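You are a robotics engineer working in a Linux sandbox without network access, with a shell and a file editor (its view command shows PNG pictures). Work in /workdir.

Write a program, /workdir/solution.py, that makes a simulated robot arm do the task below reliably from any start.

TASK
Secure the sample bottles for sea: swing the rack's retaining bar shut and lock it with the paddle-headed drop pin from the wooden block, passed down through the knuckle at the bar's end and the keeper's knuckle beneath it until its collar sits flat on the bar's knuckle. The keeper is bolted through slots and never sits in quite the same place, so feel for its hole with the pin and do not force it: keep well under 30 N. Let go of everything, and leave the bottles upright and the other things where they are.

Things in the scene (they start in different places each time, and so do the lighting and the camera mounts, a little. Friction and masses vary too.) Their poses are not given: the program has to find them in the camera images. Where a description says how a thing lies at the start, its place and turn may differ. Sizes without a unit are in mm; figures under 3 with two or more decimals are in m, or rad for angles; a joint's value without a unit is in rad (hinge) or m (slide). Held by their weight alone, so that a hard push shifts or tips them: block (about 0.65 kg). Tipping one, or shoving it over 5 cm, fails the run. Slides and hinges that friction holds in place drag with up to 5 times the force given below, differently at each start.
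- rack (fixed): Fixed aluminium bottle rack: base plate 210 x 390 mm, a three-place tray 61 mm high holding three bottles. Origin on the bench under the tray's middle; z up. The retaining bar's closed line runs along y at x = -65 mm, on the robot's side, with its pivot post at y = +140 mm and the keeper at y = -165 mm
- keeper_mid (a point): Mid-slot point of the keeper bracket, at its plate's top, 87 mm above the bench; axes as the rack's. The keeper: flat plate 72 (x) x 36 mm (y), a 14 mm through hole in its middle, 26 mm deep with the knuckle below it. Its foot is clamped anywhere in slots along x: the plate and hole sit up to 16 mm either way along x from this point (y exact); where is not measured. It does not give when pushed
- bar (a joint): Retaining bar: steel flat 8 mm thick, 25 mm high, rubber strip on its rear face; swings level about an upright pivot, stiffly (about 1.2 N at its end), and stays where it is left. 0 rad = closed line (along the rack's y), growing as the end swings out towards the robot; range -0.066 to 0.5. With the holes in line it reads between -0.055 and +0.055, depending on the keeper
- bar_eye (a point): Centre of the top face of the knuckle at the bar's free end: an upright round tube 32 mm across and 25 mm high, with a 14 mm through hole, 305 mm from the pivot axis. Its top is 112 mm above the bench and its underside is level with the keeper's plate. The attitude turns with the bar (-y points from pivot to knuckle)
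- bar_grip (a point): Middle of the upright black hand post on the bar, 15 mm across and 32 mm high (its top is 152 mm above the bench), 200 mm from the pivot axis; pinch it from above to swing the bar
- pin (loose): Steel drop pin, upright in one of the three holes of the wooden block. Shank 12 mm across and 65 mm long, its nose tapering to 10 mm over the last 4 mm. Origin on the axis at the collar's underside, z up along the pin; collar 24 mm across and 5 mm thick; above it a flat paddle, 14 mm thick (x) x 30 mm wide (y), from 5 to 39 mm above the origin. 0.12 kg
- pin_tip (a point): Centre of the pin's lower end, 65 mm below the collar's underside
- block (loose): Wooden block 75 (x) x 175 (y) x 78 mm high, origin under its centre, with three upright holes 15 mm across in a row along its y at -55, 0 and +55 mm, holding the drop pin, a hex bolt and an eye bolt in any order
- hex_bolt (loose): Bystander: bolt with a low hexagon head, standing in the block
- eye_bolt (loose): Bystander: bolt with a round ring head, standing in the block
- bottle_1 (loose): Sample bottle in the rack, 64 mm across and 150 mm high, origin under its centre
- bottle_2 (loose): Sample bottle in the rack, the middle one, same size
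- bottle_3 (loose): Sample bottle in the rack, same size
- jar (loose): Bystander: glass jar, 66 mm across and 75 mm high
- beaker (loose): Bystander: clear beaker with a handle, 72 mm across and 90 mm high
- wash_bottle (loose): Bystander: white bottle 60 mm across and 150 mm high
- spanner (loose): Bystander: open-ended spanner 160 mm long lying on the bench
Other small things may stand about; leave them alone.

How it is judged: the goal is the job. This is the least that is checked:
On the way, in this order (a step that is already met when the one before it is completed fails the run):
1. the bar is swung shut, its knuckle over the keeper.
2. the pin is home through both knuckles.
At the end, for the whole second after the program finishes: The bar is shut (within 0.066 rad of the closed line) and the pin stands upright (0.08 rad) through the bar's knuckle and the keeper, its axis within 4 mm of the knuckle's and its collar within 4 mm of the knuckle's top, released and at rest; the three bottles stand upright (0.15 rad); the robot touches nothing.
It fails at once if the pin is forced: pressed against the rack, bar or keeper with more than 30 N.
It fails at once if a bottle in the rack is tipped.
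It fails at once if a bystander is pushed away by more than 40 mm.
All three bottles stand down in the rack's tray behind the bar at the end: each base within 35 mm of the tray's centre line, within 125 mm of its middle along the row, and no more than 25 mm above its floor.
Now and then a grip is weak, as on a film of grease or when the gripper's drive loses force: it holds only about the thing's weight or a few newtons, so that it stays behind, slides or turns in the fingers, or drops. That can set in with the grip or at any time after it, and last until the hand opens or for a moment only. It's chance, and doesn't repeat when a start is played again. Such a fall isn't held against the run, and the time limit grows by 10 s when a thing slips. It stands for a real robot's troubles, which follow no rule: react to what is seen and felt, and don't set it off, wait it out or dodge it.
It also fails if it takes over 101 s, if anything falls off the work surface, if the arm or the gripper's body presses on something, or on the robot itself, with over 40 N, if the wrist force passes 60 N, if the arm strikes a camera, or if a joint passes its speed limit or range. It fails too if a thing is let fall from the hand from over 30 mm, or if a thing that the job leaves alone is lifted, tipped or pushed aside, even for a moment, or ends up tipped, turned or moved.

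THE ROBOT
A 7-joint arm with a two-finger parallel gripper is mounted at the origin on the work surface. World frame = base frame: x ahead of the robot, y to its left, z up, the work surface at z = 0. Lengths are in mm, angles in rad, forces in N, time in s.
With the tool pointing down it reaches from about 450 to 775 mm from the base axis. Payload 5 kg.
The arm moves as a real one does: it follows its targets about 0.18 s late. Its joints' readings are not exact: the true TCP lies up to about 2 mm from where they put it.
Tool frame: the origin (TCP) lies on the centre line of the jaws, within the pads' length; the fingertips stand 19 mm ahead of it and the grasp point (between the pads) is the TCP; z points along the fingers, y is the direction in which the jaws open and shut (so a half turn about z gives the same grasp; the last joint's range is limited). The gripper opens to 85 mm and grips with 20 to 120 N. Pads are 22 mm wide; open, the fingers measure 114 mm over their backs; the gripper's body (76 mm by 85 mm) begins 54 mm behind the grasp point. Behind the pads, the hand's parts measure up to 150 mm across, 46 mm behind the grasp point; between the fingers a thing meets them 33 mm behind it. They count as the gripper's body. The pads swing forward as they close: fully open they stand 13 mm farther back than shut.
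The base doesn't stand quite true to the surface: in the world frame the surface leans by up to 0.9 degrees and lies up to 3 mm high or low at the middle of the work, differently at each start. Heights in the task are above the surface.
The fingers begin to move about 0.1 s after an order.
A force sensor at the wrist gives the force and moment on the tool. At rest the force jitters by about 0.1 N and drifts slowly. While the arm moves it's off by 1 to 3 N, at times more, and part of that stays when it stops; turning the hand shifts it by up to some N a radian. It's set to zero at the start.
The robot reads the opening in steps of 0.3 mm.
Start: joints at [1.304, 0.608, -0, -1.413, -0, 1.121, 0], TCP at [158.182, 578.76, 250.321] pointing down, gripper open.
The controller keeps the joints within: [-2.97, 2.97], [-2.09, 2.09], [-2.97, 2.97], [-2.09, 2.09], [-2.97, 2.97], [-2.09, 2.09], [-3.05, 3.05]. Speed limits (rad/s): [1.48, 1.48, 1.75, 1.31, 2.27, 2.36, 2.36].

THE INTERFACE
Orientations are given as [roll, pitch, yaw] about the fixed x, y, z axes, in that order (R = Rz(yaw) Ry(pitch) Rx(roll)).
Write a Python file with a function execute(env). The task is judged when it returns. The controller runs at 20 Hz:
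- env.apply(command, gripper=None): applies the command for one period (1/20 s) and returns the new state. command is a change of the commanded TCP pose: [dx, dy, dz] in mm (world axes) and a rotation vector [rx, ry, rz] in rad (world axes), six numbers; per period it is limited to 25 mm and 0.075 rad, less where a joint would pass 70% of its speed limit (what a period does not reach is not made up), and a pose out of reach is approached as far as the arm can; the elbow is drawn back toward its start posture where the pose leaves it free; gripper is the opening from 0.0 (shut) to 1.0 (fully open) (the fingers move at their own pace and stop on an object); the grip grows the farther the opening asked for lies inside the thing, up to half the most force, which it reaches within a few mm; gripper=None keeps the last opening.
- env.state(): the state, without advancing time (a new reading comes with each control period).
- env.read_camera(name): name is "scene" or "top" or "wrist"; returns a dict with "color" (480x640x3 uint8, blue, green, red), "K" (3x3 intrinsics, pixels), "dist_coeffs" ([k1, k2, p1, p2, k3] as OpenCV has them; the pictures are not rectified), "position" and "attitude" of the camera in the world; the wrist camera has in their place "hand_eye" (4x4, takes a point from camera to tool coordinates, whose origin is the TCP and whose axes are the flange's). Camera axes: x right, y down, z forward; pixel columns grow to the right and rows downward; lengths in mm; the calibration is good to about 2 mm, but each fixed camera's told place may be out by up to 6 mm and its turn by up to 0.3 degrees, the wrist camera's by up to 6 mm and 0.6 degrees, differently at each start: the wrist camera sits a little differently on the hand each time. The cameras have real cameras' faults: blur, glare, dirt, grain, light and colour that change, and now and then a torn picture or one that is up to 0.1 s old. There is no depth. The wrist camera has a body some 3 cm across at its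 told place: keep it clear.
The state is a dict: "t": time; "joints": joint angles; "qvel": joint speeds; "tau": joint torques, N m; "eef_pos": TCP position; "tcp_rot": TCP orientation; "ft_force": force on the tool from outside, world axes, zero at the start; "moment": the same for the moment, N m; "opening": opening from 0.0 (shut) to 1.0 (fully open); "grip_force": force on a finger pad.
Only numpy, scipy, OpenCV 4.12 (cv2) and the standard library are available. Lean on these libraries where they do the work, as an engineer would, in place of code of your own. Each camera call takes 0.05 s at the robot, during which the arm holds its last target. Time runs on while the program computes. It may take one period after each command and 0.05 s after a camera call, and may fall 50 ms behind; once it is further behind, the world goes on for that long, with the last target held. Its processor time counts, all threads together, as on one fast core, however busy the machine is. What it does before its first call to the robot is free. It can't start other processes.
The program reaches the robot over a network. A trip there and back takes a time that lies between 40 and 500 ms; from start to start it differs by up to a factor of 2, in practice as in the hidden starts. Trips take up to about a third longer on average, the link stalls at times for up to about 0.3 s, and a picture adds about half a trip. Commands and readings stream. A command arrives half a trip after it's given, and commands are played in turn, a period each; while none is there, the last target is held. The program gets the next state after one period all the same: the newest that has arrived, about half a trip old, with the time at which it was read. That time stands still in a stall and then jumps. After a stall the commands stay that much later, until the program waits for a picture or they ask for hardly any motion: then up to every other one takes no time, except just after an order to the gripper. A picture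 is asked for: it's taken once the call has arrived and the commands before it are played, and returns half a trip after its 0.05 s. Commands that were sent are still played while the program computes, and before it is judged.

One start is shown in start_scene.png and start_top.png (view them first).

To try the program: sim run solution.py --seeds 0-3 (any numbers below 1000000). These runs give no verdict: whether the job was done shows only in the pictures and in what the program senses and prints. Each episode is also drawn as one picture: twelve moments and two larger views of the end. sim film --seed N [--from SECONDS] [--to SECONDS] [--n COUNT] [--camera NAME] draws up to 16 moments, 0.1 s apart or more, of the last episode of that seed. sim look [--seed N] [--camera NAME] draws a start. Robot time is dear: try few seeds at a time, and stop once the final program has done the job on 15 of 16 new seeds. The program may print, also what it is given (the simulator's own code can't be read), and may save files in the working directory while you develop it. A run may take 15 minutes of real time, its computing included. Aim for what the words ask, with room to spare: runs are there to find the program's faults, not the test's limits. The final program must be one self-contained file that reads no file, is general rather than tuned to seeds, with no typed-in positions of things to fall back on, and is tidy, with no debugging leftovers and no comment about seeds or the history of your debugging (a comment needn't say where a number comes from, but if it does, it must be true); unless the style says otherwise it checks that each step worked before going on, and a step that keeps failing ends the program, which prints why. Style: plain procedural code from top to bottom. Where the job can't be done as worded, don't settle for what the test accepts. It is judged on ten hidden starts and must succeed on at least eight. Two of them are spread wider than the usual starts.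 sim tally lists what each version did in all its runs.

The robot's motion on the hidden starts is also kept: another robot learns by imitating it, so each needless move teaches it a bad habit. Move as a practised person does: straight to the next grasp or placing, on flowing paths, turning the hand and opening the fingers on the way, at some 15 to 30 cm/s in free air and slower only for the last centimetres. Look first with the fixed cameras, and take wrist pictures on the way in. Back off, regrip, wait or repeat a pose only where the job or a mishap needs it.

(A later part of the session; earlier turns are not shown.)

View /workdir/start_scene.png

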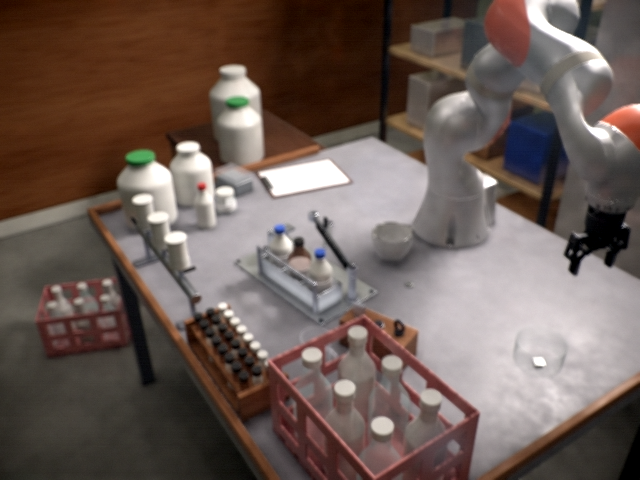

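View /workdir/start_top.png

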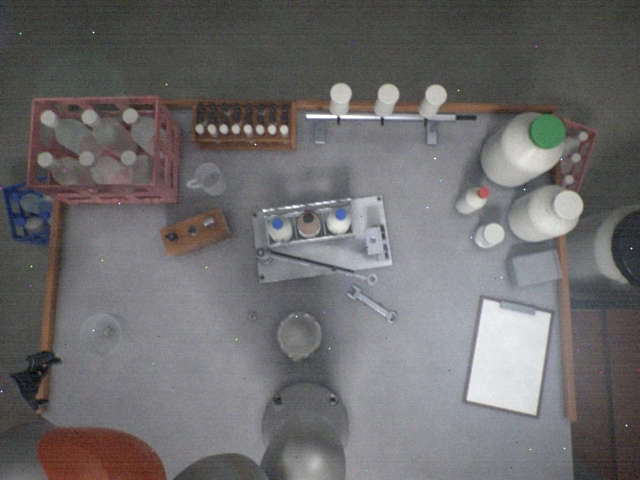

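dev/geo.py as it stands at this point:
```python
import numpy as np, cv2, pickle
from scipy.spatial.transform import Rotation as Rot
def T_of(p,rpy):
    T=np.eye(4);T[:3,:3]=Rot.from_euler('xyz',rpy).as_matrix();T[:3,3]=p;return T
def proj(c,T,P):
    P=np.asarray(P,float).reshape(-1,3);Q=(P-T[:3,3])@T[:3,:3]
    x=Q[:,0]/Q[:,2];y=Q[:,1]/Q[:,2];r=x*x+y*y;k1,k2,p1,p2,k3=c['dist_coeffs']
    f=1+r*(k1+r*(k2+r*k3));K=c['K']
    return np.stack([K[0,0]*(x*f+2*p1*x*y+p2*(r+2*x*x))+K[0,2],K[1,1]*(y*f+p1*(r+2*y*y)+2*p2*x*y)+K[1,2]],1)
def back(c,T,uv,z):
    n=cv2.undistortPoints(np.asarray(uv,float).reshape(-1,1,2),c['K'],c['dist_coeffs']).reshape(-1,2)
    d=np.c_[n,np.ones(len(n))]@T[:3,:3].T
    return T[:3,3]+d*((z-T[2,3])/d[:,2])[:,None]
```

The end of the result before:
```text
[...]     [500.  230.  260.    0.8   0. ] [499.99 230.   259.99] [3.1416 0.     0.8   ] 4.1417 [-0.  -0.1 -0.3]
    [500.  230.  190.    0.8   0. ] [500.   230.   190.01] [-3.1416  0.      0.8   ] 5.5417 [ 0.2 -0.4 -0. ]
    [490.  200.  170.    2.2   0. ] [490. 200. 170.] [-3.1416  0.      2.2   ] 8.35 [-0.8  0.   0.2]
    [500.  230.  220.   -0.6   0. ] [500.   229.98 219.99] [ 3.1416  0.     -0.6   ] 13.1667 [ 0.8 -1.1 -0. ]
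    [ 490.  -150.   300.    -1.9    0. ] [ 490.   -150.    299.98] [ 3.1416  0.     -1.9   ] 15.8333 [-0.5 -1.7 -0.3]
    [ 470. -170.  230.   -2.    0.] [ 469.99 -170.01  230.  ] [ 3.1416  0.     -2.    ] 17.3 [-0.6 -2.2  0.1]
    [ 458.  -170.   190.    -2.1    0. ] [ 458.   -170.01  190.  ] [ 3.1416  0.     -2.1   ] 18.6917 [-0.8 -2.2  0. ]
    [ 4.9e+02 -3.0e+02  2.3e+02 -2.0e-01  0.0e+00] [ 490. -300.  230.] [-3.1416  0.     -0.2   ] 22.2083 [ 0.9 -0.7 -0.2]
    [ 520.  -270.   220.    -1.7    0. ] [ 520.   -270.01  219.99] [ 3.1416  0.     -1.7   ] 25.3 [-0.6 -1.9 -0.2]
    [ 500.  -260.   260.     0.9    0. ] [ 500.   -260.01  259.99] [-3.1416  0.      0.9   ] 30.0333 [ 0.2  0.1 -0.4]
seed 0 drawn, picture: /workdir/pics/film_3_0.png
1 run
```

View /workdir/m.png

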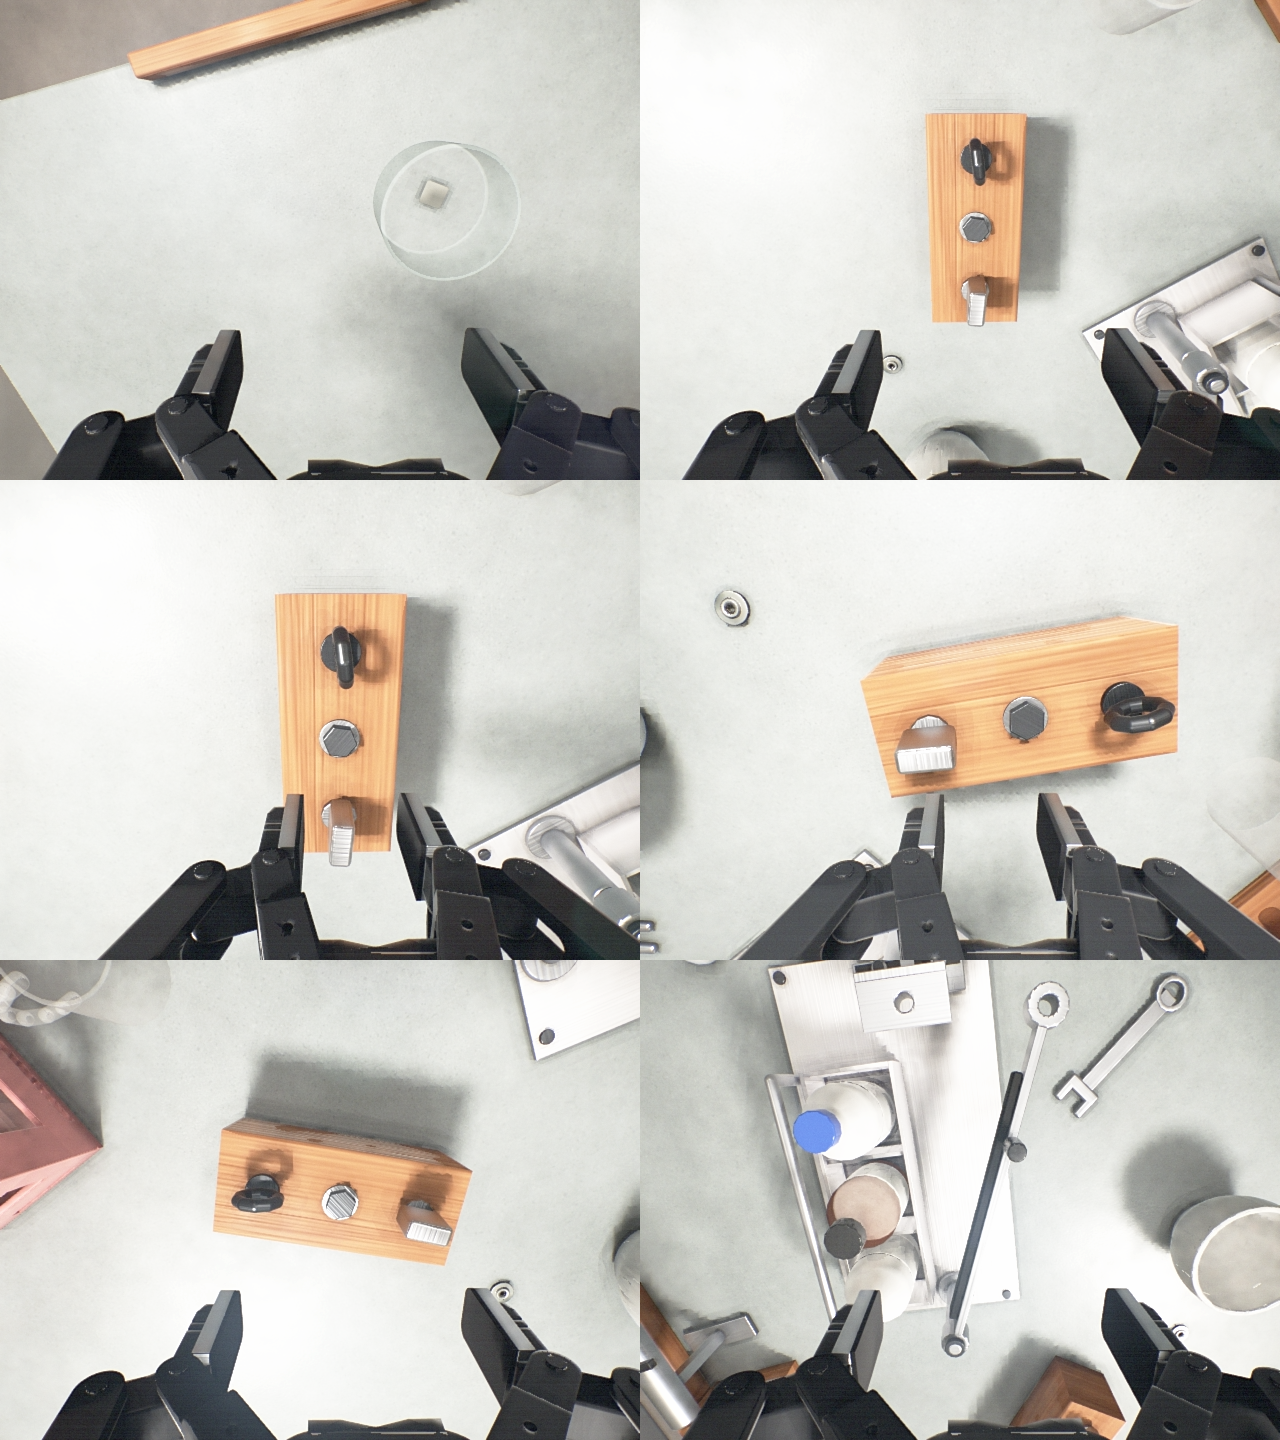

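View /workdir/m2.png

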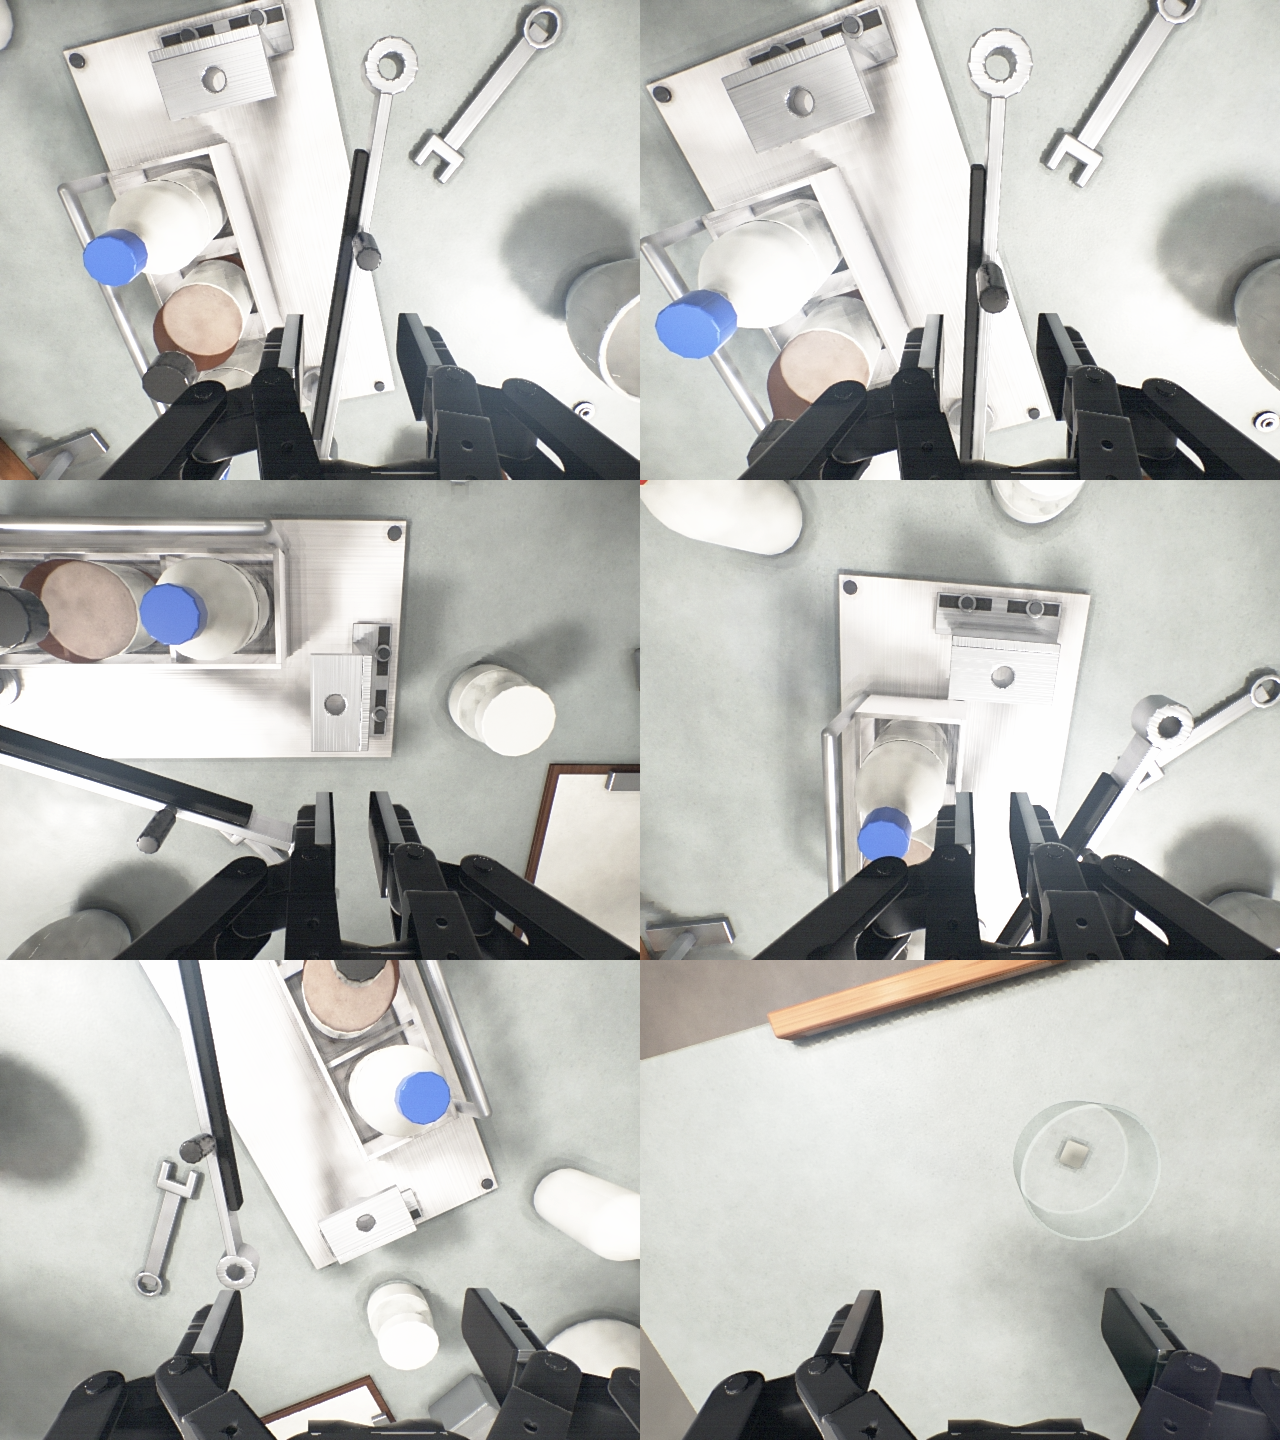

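```bash
cd /workdir; python3 -c "
import pickle,cv2,numpy as np
S,L=pickle.load(open('data/p1_0.pkl','rb'))
def z(i,x,y,w=160,h=120,f=4): return cv2.resize(S[i]['color'][y:y+h,x:x+w],None,fx=f,fy=f,interpolation=cv2.INTER_CUBIC)
cv2.imwrite('m.png',np.vstack([np.hstack([z(7,75,30),z(7,280,10)]),np.hstack([z(0,130,320),z(0,440,320)]),np.hstack([z(2,260,290),z(3,210,200)])]))
for c,s in L[15:80:3]: print(s['t'].__round__(3),c[:3].round(1),s['eef_pos'].round(1),s['ft_force'].round(1))
"
```

View /workdir/m.png

```text
0.75 [158.2 578.8 250.3] [158.2 578.8 250.3] [0.1 0.  0.2]
0.9 [158.2 578.8 250.3] [158.2 578.8 250.3] [-0.   0.   0.1]
1.05 [158.2 578.8 250.3] [158.2 578.8 250.3] [-0.1 -0.2 -0.1]
1.425 [158.8 578.1 250.3] [158.2 578.8 250.3] [ 0.   0.2 -0.1]
1.575 [168.2 568.5 250.6] [158.3 578.6 250.3] [-0.4  0.5 -0. ]
1.725 [187.3 549.1 251.1] [161.7 575.1 250.4] [-0.8  1.7 -0.6]
1.867 [214.1 521.7 251.9] [172.6 564.2 250.7] [-0.2  0.7 -0.3]
2.025 [246.8 488.3 252.8] [193.  543.8 251.3] [ 0.1  1.4 -0.9]
2.175 [283.6 450.8 253.9] [220.3 516.5 252.1] [-2.1  0.9 -0.1]
2.333 [322.5 411.1 255. ] [255.4 481.2 253.1] [ 0.1  2.5 -0. ]
2.475 [361.8 371.  256.1] [290.3 446.  254.1] [-1.1  0.9 -0.4]
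2.617 [399.5 332.6 257.2] [326.8 408.9 255.1] [-0.2 -0.  -0.4]
2.775 [433.8 297.6 258.1] [367.6 367.4 256.2] [ 1.4  0.9 -2.2]
2.925 [462.8 268.  258.9] [404.3 329.7 257.3] [ 2.2 -0.6 -0.4]
3.075 [484.6 245.7 259.6] [437.3 295.7 258.2] [0.7 1.  0.9]
3.225 [497.4 232.7 259.9] [464.7 267.2 259. ] [ 0.7 -2.1  0.5]
3.383 [500. 230. 260.] [485.6 245.3 259.6] [ 1.  -1.  -0.7]
3.525 [500. 230. 260.] [495.7 234.6 259.9] [ 1.5 -0.6 -0.7]
3.675 [500. 230. 260.] [499. 231. 260.] [ 0.1 -0.2 -0.4]
3.825 [500. 230. 260.] [499.8 230.2 260. ] [ 0.3 -0.2 -0.3]
4.192 [500.  230.  258.6] [500. 230. 260.] [-0.  -0.  -0.2]
4.342 [500.  230.  241.9] [500.  230.  259.8] [-0.1 -0.1  0. ]
```

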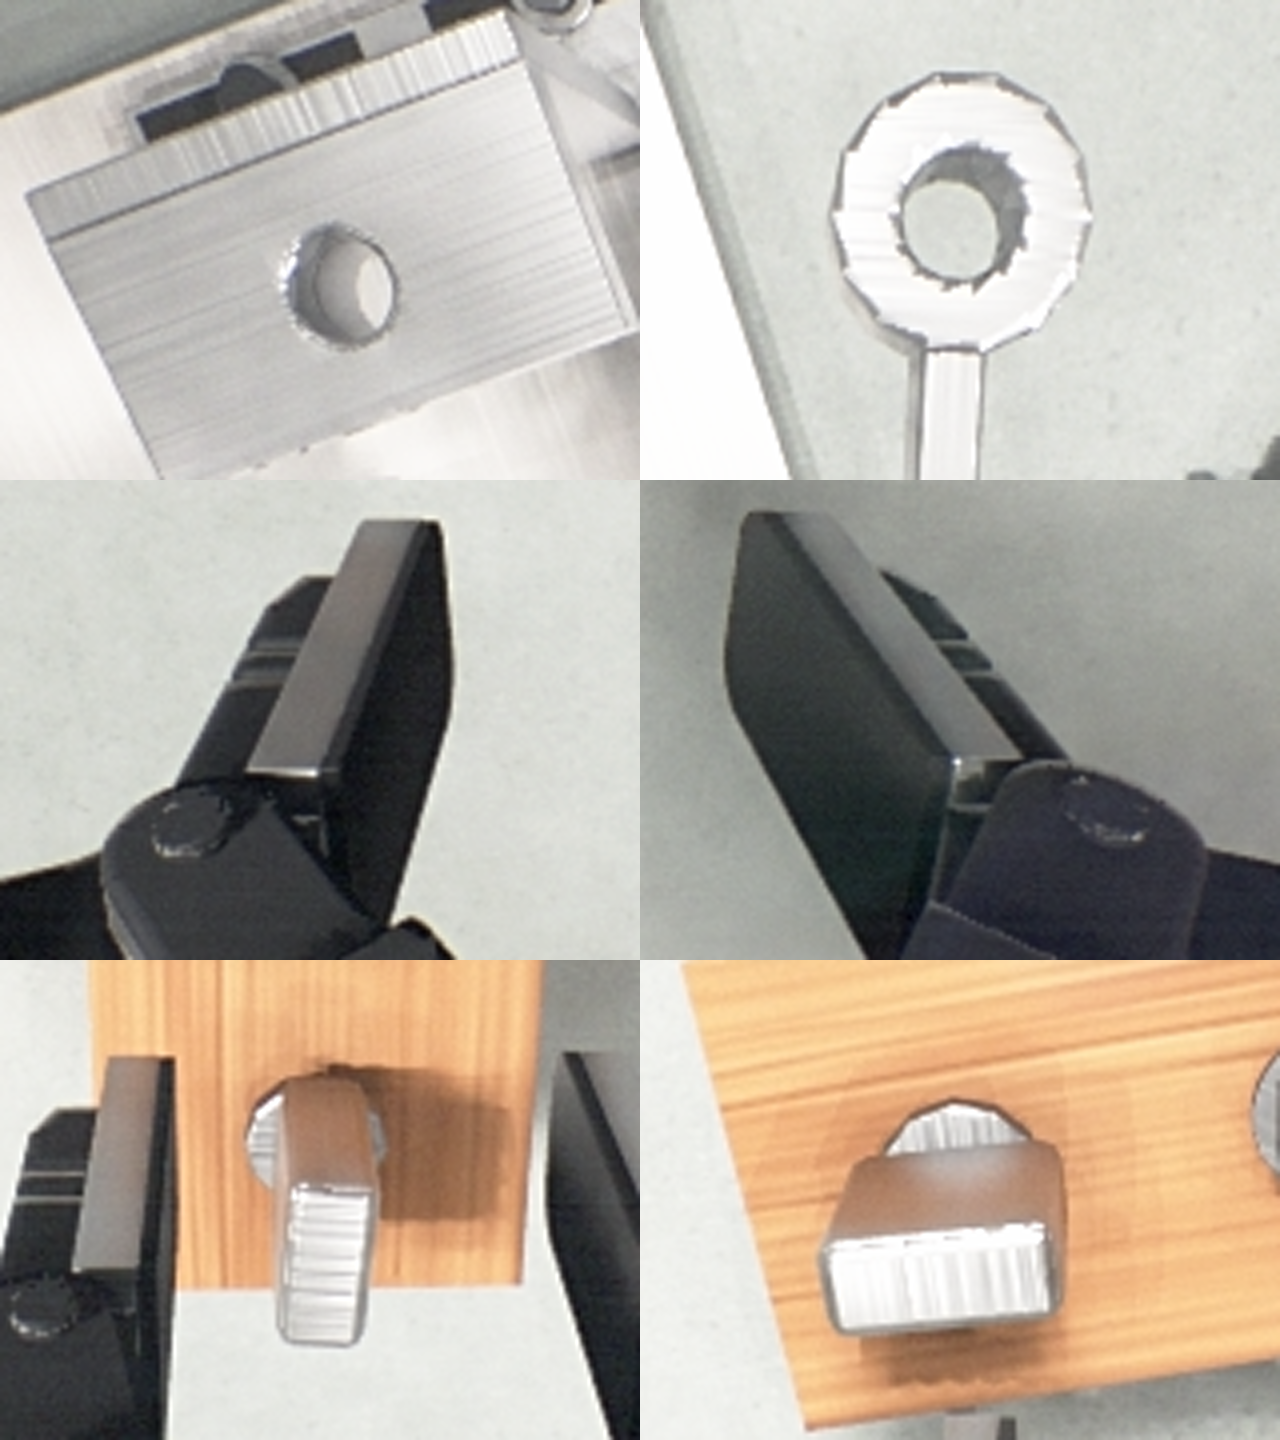

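```bash
cd /workdir; cat > dev/cal.py <<'E'
import sys;sys.path.insert(0,'dev')
from geo import *
from scipy.optimize import least_squares
from scipy.ndimage import map_coordinates
S,L=pickle.load(open('data/p1_0.pkl','rb'))
for s in S: print(s['s']['joints'].round(2),s['s']['tcp_rot'][2].round(2),round(s['s']['opening'],3))
def seg(a,b,n):
    a=np.array(a,float);b=np.array(b,float);u=np.linspace(.08,.92,n)[:,None];P=a+(b-a)*u
    return np.stack([P,P+(b-a)/np.linalg.norm(b-a)*.1],1)
def rect(x0,x1,y0,y1,z,n=15):
    c=[(x0,y0,z),(x1,y0,z),(x1,y1,z),(x0,y1,z)];return np.vstack([seg(c[i],c[(i+1)%4],n) for i in range(4)])
def circ(x,y,z,r,n=24):
    a=np.linspace(0,2*np.pi,n,endpoint=False)[:,None]+[0,.01];return np.stack([x+r*np.cos(a),y+r*np.sin(a),z+0*a],-1)
def tr(T,P): return P@T[:3,:3].T+T[:3,3]
def HE(h,s):
    T=s['hand_eye'].copy();T[:3,3]+=h[:3];T[:3,:3]=Rot.from_rotvec(h[3:6]).as_matrix()@T[:3,:3];return T
def camT(h,s): return T_of(s['s']['eef_pos'],s['s']['tcp_rot'])@HE(h,s)
def model(p,i):
    tilt=Rot.from_rotvec([p[6],p[7],0]).as_matrix()
    def F(x,y,z,a):
        T=T_of([x,y,z],[0,0,a]);T[:3,:3]=tilt@T[:3,:3];return T
    if i<5: return tr(F(*p[8:12]),rect(-p[20]/2,p[20]/2,-p[21]/2,p[21]/2,78))
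    Rk=F(*p[12:16]);B=Rk@T_of([-65,140,0],[0,0,-p[16]]);k=p[17]-65
    return np.vstack([tr(B,np.vstack([circ(0,-305,112,p[18]),circ(0,-305,112,p[22]),circ(0,-200,152,7.5,12)])),tr(Rk,np.vstack([circ(k,-165,87,p[19]),rect(k-36,k+36,-183,-147,87,8)]))])
def match(s,T,M,R):
    uv=proj(s,T,M).reshape(-1,2,2);t=uv[:,1]-uv[:,0];t/=np.linalg.norm(t,axis=1)[:,None];n=t[:,::-1]*[1,-1];uv=uv[:,0]
    d=np.arange(-R,R+.01,.25);q=uv[:,None]+n[:,None]*d[:,None]
    im=cv2.GaussianBlur(s['color'].astype('f'),(0,0),.7)
    g=np.linalg.norm(np.gradient(np.stack([map_coordinates(im[...,c],[q[...,1],q[...,0]],order=1,mode='nearest') for c in range(3)],-1),axis=1),axis=-1)
    g=cv2.GaussianBlur(g,(7,1),0)
    j=(g*np.exp(-.5*(d/R)**2)).argmax(1);ok=g[np.arange(len(j)),j]>1.5
    return uv+n*d[j][:,None],n,ok
if __name__=='__main__':
    p=np.zeros(23);p[8:12]=[508,232,0,.8-np.pi/2];p[12:18]=[598,-152,0,-.207,.35,0];p[18:]=[16,7,75,175,7]
    T=camT(p,S[1]);c=back(S[1],T,[[286,113],[387,113],[377,321],[292,321]],78);p[8:10]=c.mean(0)[:2]
    T=camT(p,S[7]);e=back(S[7],T,[[360,62]],112)[0];k=back(S[7],T,[[160,102]],87)[0];g=back(S[7],T,[[354,298]],152)[0]
    d=(g-e)[:2];d/=np.linalg.norm(d);pv=e[:2]+305*d;print(e,k,g,pv,np.linalg.norm(k[:2]-pv))
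    p[15]=np.arctan2(*(pv-k[:2])[::-1])-np.pi/2;p[16]=p[15]-(np.arctan2(d[1],d[0])-np.pi/2);p[12:14]=pv-T_of([0,0,0],[0,0,p[15]])[:2,:2]@[-65,140]
    V=[1,2,3,4,5,6,7,8,9,10]
    for R in (12,10,8,6,5,4,3,3,2,2,2):
        m={i:match(S[i],camT(p,S[i]),model(p,i),R) for i in V}
        def res(q): return np.concatenate([(((proj(S[i],camT(q,S[i]),model(q,i)[:,0])-m[i][0])*m[i][1]).sum(1))[m[i][2]] for i in V]+[(q[18:]-[16,7,75,175,7])*(30 if R>3 else .1),q[2:3]/3])
        r=least_squares(res,p,loss='cauchy',f_scale=R/4,x_scale='jac');p=r.x
    np.set_printoptions(suppress=True,precision=4);print(p,np.median(abs(r.fun)))
    np.save('data/cal0.npy',p)
    o=[]
    for i in V:
        im=cv2.resize(S[i]['color'],None,fx=3,fy=3,interpolation=cv2.INTER_CUBIC);uv=(proj(S[i],camT(p,S[i]),model(p,i)[:,0])+.5)*3-.5
        for u in uv: cv2.circle(im,tuple(np.round(u).astype(int)),2,(0,0,255),-1)
        o.append(im)
    cv2.imwrite('m.png',np.vstack([o[6][:1000,200:1400],o[8][400:900,800:1920][:, :1200].repeat(1,0)[:,:1120] if 0 else o[8][400:900,720:1920]]))
E
python3 dev/cal.py
```

View /workdir/m.png

```text
[ 1.3   0.61  0.   -1.41  0.    1.12 -0.  ] 1.3 0.999
[ 0.54  0.5  -0.15 -1.57  0.08  1.08 -0.43] 0.8 0.999
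[ 0.5   0.58 -0.09 -1.63  0.06  0.93 -0.42] 0.8 0.45
[ 0.27  0.58  0.16 -1.71 -0.11  0.86 -1.72] 2.2 0.45
[ 0.61  0.55 -0.25 -1.61  0.15  1.    0.91] -0.6 0.999
[-0.01  0.39 -0.37 -1.65  0.15  1.14  1.48] -1.9 0.999
[-0.15  0.44 -0.25 -1.76  0.13  0.96  1.55] -2.0 0.45
[-0.21  0.47 -0.18 -1.83  0.11  0.85  1.65] -2.1 0.45
[-0.65  0.58  0.15 -1.52 -0.1   1.05 -0.28] -0.2 0.18
[-0.39  0.62 -0.13 -1.49  0.09  1.04  1.16] -1.7 0.18
[-0.64  0.53  0.23 -1.53 -0.13  1.1  -1.28] 0.9 0.999
[ 397.25605119 -258.22314979  112.        ] [ 499.60028367 -298.26335193   87.        ] [ 453.29205402 -169.10610115  152.        ] [ 5.59609017e+02 -2.45549924e-02] 304.21608787637604
[   1.9467   -3.8115   -0.0001   -0.0088    0.0022   -0.0121    0.006
    0.0013  498.4775  229.9045    5.4769   -0.7567  594.6235 -150.3748
    1.1266   -0.1965    0.3549    1.5431   14.7039    7.903    74.8677
  175.0814    7.7589] 0.2588702246935761
```

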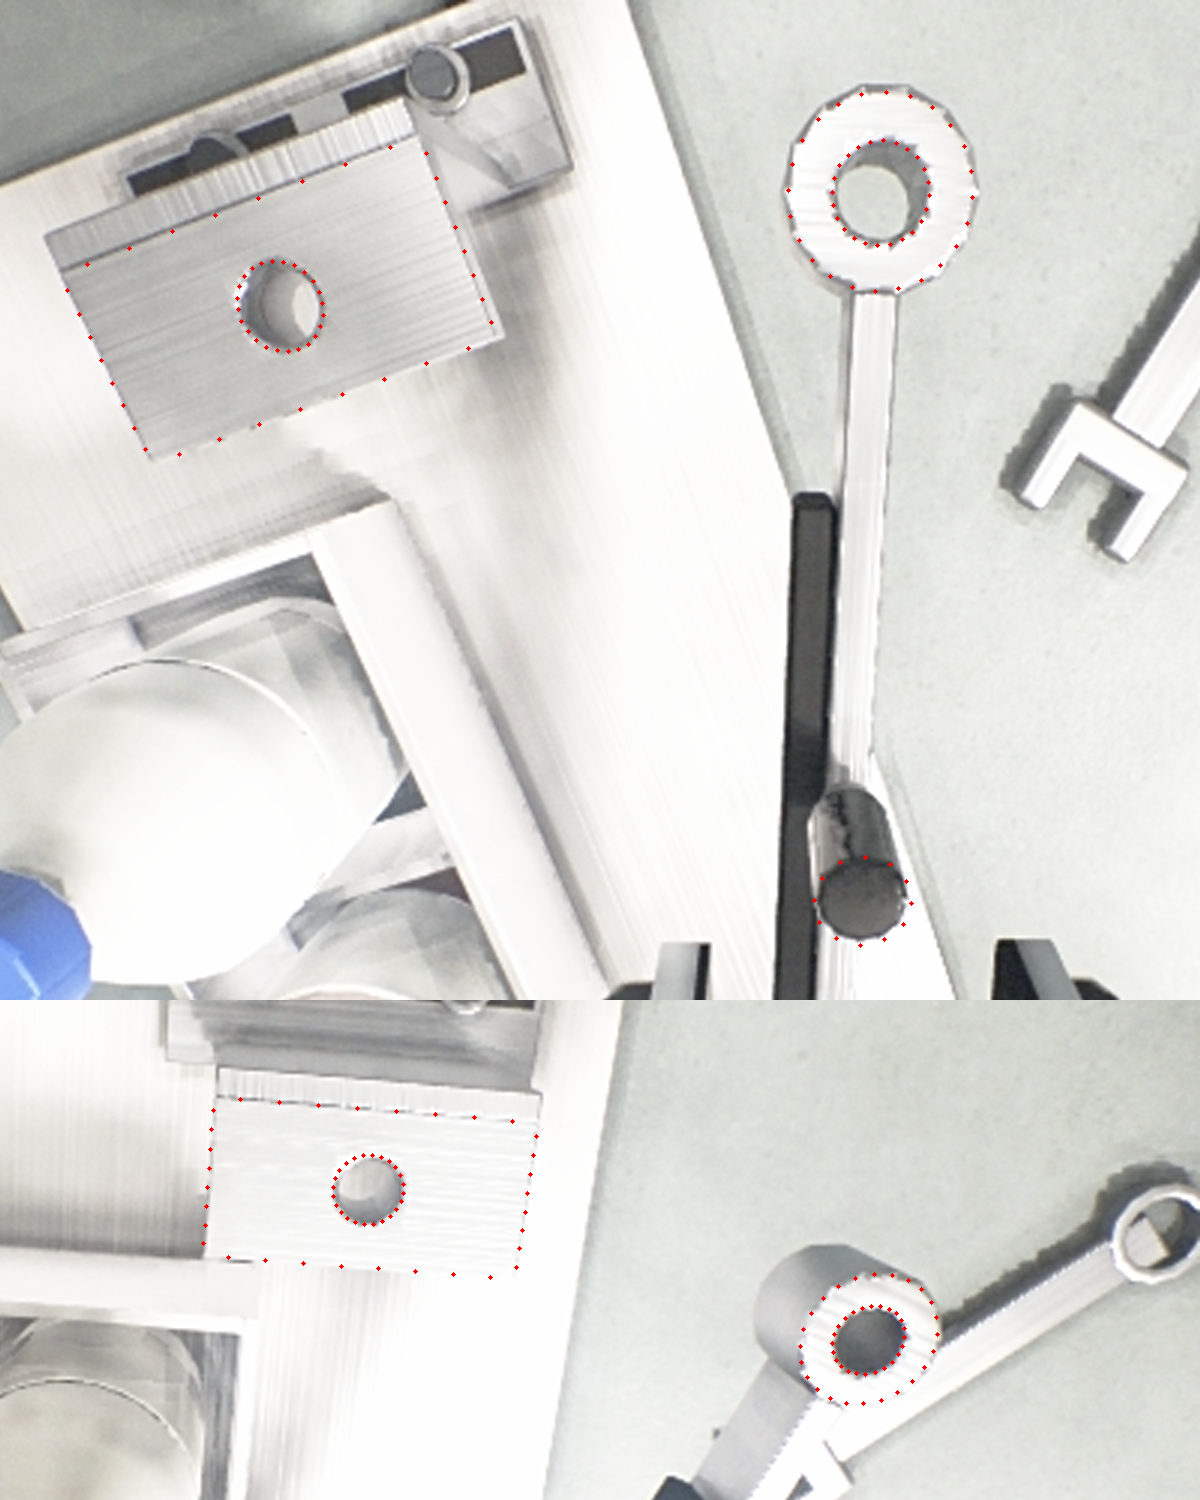

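```bash
cd /workdir; cat > dev/cal2.py <<'E'
import sys;sys.path.insert(0,'dev')
from cal import *
np.set_printoptions(suppress=True,precision=1)
p=np.load('data/cal0.npy')
Rk=T_of(p[12:15],[0,0,p[15]]);Rk[:3,:3]=Rot.from_rotvec([p[6],p[7],0]).as_matrix()@Rk[:3,:3];B=Rk@T_of([-65,140,0],[0,0,-p[16]])
def tri(F,obs):
    def res(X): return np.concatenate([proj(S[i],camT(p,S[i]),tr(F,X))[0]-uv for i,uv in obs])
    r=least_squares(res,[0,-100,50]);return r.x,r.fun
print('bolt',tri(Rk,[(5,(140,17)),(6,(77,61)),(7,(22,94)),(8,(394,53)),(9,(210,107)),(10,(487,223))]))
print('corner',tri(Rk,[(5,(127,5)),(6,(63,50)),(7,(5,85)),(8,(408,39)),(9,(198,93)),(10,(499,228))]))
print('corner2',tri(Rk,[(8,(391,277)),(9,(451,114)),(10,(316,309))]))
print('bolt2',tri(Rk,[(5,(366,334)),(6,(379,386)),(7,(394,413)),(1,(459,334)),(2,(484,374))]))
print('corner3',tri(Rk,[(5,(380,340)),(6,(394,390)),(7,(409,417)),(1,(442,332))]))
print('bolt3',tri(Rk,[(1,(618,250)),(4,(546,76))]))
print('pivot',tri(Rk,[(5,(315,388)),(1,(576,383))]))
print('strip end',tri(B,[(5,(375,112)),(6,(361,150)),(7,(338,166)),(8,(251,334)),(9,(470,296)),(10,(237,249))]))
print('cap',tri(Rk,[(5,(176,172)),(6,(110,258)),(7,(50,325)),(8,(167,135)),(9,(243,356)),(10,(425,137))]))
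def ortho(i,F,z,xr,yr,f):
    X,Y=np.meshgrid(np.arange(*xr,1/f),np.arange(*yr,1/f));uv=proj(S[i],camT(p,S[i]),tr(F,np.stack([X,Y,0*X+z],-1))).reshape(*X.shape,2).astype('f')
    im=cv2.remap(S[i]['color'],uv[...,0],uv[...,1],cv2.INTER_CUBIC)
    for x in range(xr[0],xr[1],10): cv2.line(im,(int((x-xr[0])*f),0),(int((x-xr[0])*f),12),(0,0,255));
    for y in range(yr[0],yr[1],20): cv2.putText(im,str(y),(0,int((y-yr[0])*f)),0,.4,(0,0,255))
    return im
cv2.imwrite('m.png',np.hstack([ortho(i,B,112,(-30,30),(-330,30),4) for i in (5,6,7,8,10)]))
# fingers
s=S[0];H=HE(p,s)
def onplane(uv,ax,val):
    n=cv2.undistortPoints(np.array(uv,float).reshape(-1,1,2),s['K'],s['dist_coeffs']).reshape(-1,2);d=np.c_[n,np.ones(len(n))]@H[:3,:3].T
    return H[:3,3]+d*((val-H[ax,3])/d[:,ax])[:,None]
Z=lambda u,v,x0:(x0+(u+.5)/4-.5,320+(v-480+.5)/4-.5)
print(onplane([Z(360,520,130),Z(425,520,130),Z(247,770,130),Z(317,770,130),Z(815-640,512,440),Z(755-640,512,440),Z(1020-640,757,440),Z(955-640,757,440)],0,11))
print(onplane([Z(440,523,130),Z(453,680,130),Z(450,710,130),Z(390,920,130)],1,-42.5))
print(onplane([Z(742-640,515,440),Z(725-640,670,440),Z(730-640,705,440),Z(865-640,955,440)],1,42.5))
E
python3 dev/cal2.py | tail -32
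```

View /workdir/m.png

```text
[-0.65  0.58  0.15 -1.52 -0.1   1.05 -0.28] -0.2 0.18
[-0.39  0.62 -0.13 -1.49  0.09  1.04  1.16] -1.7 0.18
[-0.64  0.53  0.23 -1.53 -0.13  1.1  -1.28] 0.9 0.999
bolt (array([  60.2, -214.8,    7.7]), array([-0.8,  1. ,  0. , -0.3,  0.2,  0.2,  0.3,  0.1, -0.1, -0.2, -0.5,
        0.6]))
corner (array([  70.8, -225.9,    4.1]), array([-0.2,  2.3, -1.2, -0.1, -0.2, -0.9, -0.2,  0.8,  0.1, -1.1, -0.9,
       -0.5]))
corner2 (array([-140.6, -225. ,    3.9]), array([-0. , -0.2, -0.3,  0. , -0.4,  0.4]))
bolt2 (array([-125.5,  154.7,   10.2]), array([ 0.4, -0.1,  0.2,  0. , -0.3,  0.1,  0. , -0.1,  0.1, -0. ]))
corner3 (array([-140.1,  166. ,    8.3]), array([-1.3, -0.4, -0.1,  0.6,  1.5, -0.6,  0.4, -0.2]))
bolt3 (array([ 8.1e+07, -1.6e+08, -1.5e+08]), array([ 34.2,  78.1, -75.2, -54.4]))
pivot (array([-65.4, 140. , 118.4]), array([-0.3,  0.1, -0.2,  0.1]))
strip end (array([   8.3, -255.2,  100.1]), array([ 1.5, -0.5, -0.4, -0.6, -1.1, -1. , -0.4,  0.2,  0.7,  1. ,  0.1,
       -2.3]))
cap (array([  2.4, -80.8, 157.2]), array([-1.4, -0.8,  1.3,  1.3,  0.9,  2.9,  5.4, -1.9,  0.1,  2.3, -1.3,
        0.6]))
[[ 11.  -49.1  -1.8]
 [ 11.  -43.2  -1.7]
 [ 11.  -49.  -35. ]
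 [ 11.  -44.1 -34.9]
 [ 11.   47.8   0.4]
 [ 11.   42.2   0.4]
 [ 11.   49.2 -33.3]
 [ 11.   44.5 -33.3]]
[[  9.  -42.5   1. ]
 [ -8.9 -42.5   1.8]
 [-10.7 -42.5  -0.4]
 [-11.  -42.5 -26.2]]
[[  8.6  42.5   3.8]
 [ -7.8  42.5   2.3]
 [-10.2  42.5  -0. ]
 [-10.2  42.5 -30.5]]
```

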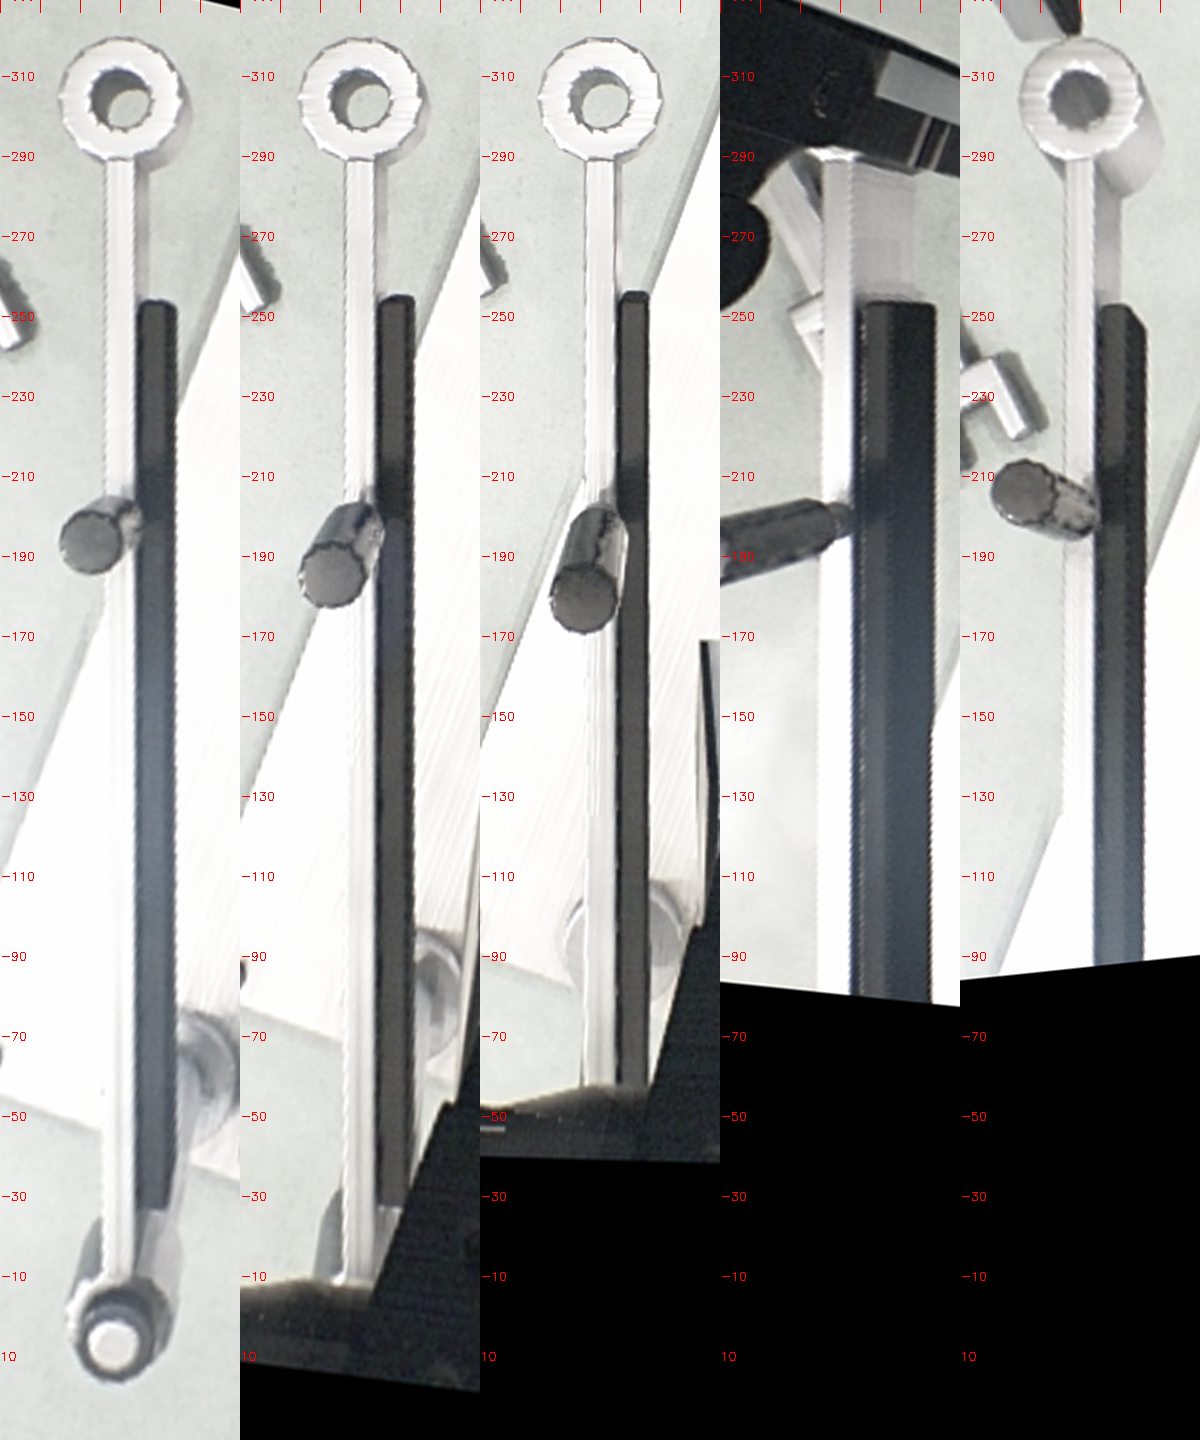

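```bash
cd /workdir; cat > dev/cal3.py <<'E'
import sys;sys.path.insert(0,'dev')
from cal import *
np.set_printoptions(suppress=True,precision=4)
p=np.load('data/cal0.npy')
def fm(d):
    zt,yo,xf,yi,xn=d
    return np.vstack([np.vstack([seg((xn,s*44,zt),(xn,s*48,zt),8),seg((8,s*yi,zt),(-8,s*yi,zt),12),seg((-xf,s*yi,zt-3),(-xf,s*yi,zt-26),12),seg((xn,s*yo,zt-1),(xn,s*yo,zt-7),5)]) for s in (-1,1)])
o=[]
for s,name in [(S[0],'a'),(S[10],'b'),(S[4],'c'),(pickle.load(open('data/p0_1.pkl','rb'))['wrist'],'seed1')]:
  for rot in (p[3:6],np.zeros(3),None):
    q=np.r_[p[:3]+[0,0,4],p[3:6] if rot is None else rot]; d=[6,49,11,42.5,11]
    for R in (14,10,8,5,3,2,2):
        m=match(s,HE(q,s),fm(d),R)
        r=least_squares(lambda q:np.r_[((proj(s,HE(q,s),fm(d)[:,0])-m[0])*m[1]).sum(1)[m[2]],(q[3:]-rot)*1e4 if rot is not None else q[3:]*30],q,loss='cauchy',f_scale=R/4,x_scale='jac');q=r.x
    print(name,q,np.median(abs(r.fun)))
  im=cv2.resize(s['color'],None,fx=4,fy=4,interpolation=cv2.INTER_CUBIC);uv=(proj(s,HE(q,s),fm(d)[:,0])+.5)*4-.5
  for u in uv: cv2.circle(im,tuple(np.round(u).astype(int)),2,(0,0,255),-1)
  o.append(im[1250:1850,700:2200])
cv2.imwrite('m.png',np.vstack([o[0],o[3]]))
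E
python3 dev/cal3.py | tail -12
```

View /workdir/m.png

```text
a [ 1.7342 -4.044   5.8322 -0.0088  0.0022 -0.0121] 0.23908228043543892
a [ 2.2664 -1.7085  6.3346  0.      0.      0.    ] 0.17262658918565305
a [-11.7846  -2.6044  -6.4968  -0.0102   0.1271   0.0018] 0.2727026601594038
b [ 1.3127 -3.9584  2.4349 -0.0088  0.0022 -0.0121] 0.22484903532395478
b [ 2.2153 -1.5052  3.1984 -0.      0.      0.    ] 0.22123112256701688
b [ 1.2583 -8.1406  3.9146 -0.0302 -0.0024 -0.0284] 0.40748398057735924
c [ 3.0838 -3.5025  3.5402 -0.0088  0.0022 -0.0121] 0.254288997480091
c [ 3.812  -1.1557  3.6279  0.      0.     -0.    ] 0.25907298028994047
c [-13.6512  -2.7948  -7.0106  -0.0115   0.1402   0.0017] 0.3357621728836737
seed1 [ 1.0474  1.8816  4.7996 -0.0088  0.0022 -0.0121] 0.4958526601743073
seed1 [ 7.6027 -4.0415  5.3703 -0.      0.     -0.    ] 0.2667508793553936
seed1 [-12.7688   3.9888  -6.6578  -0.0034   0.1249   0.0009] 0.4569653887982923
```

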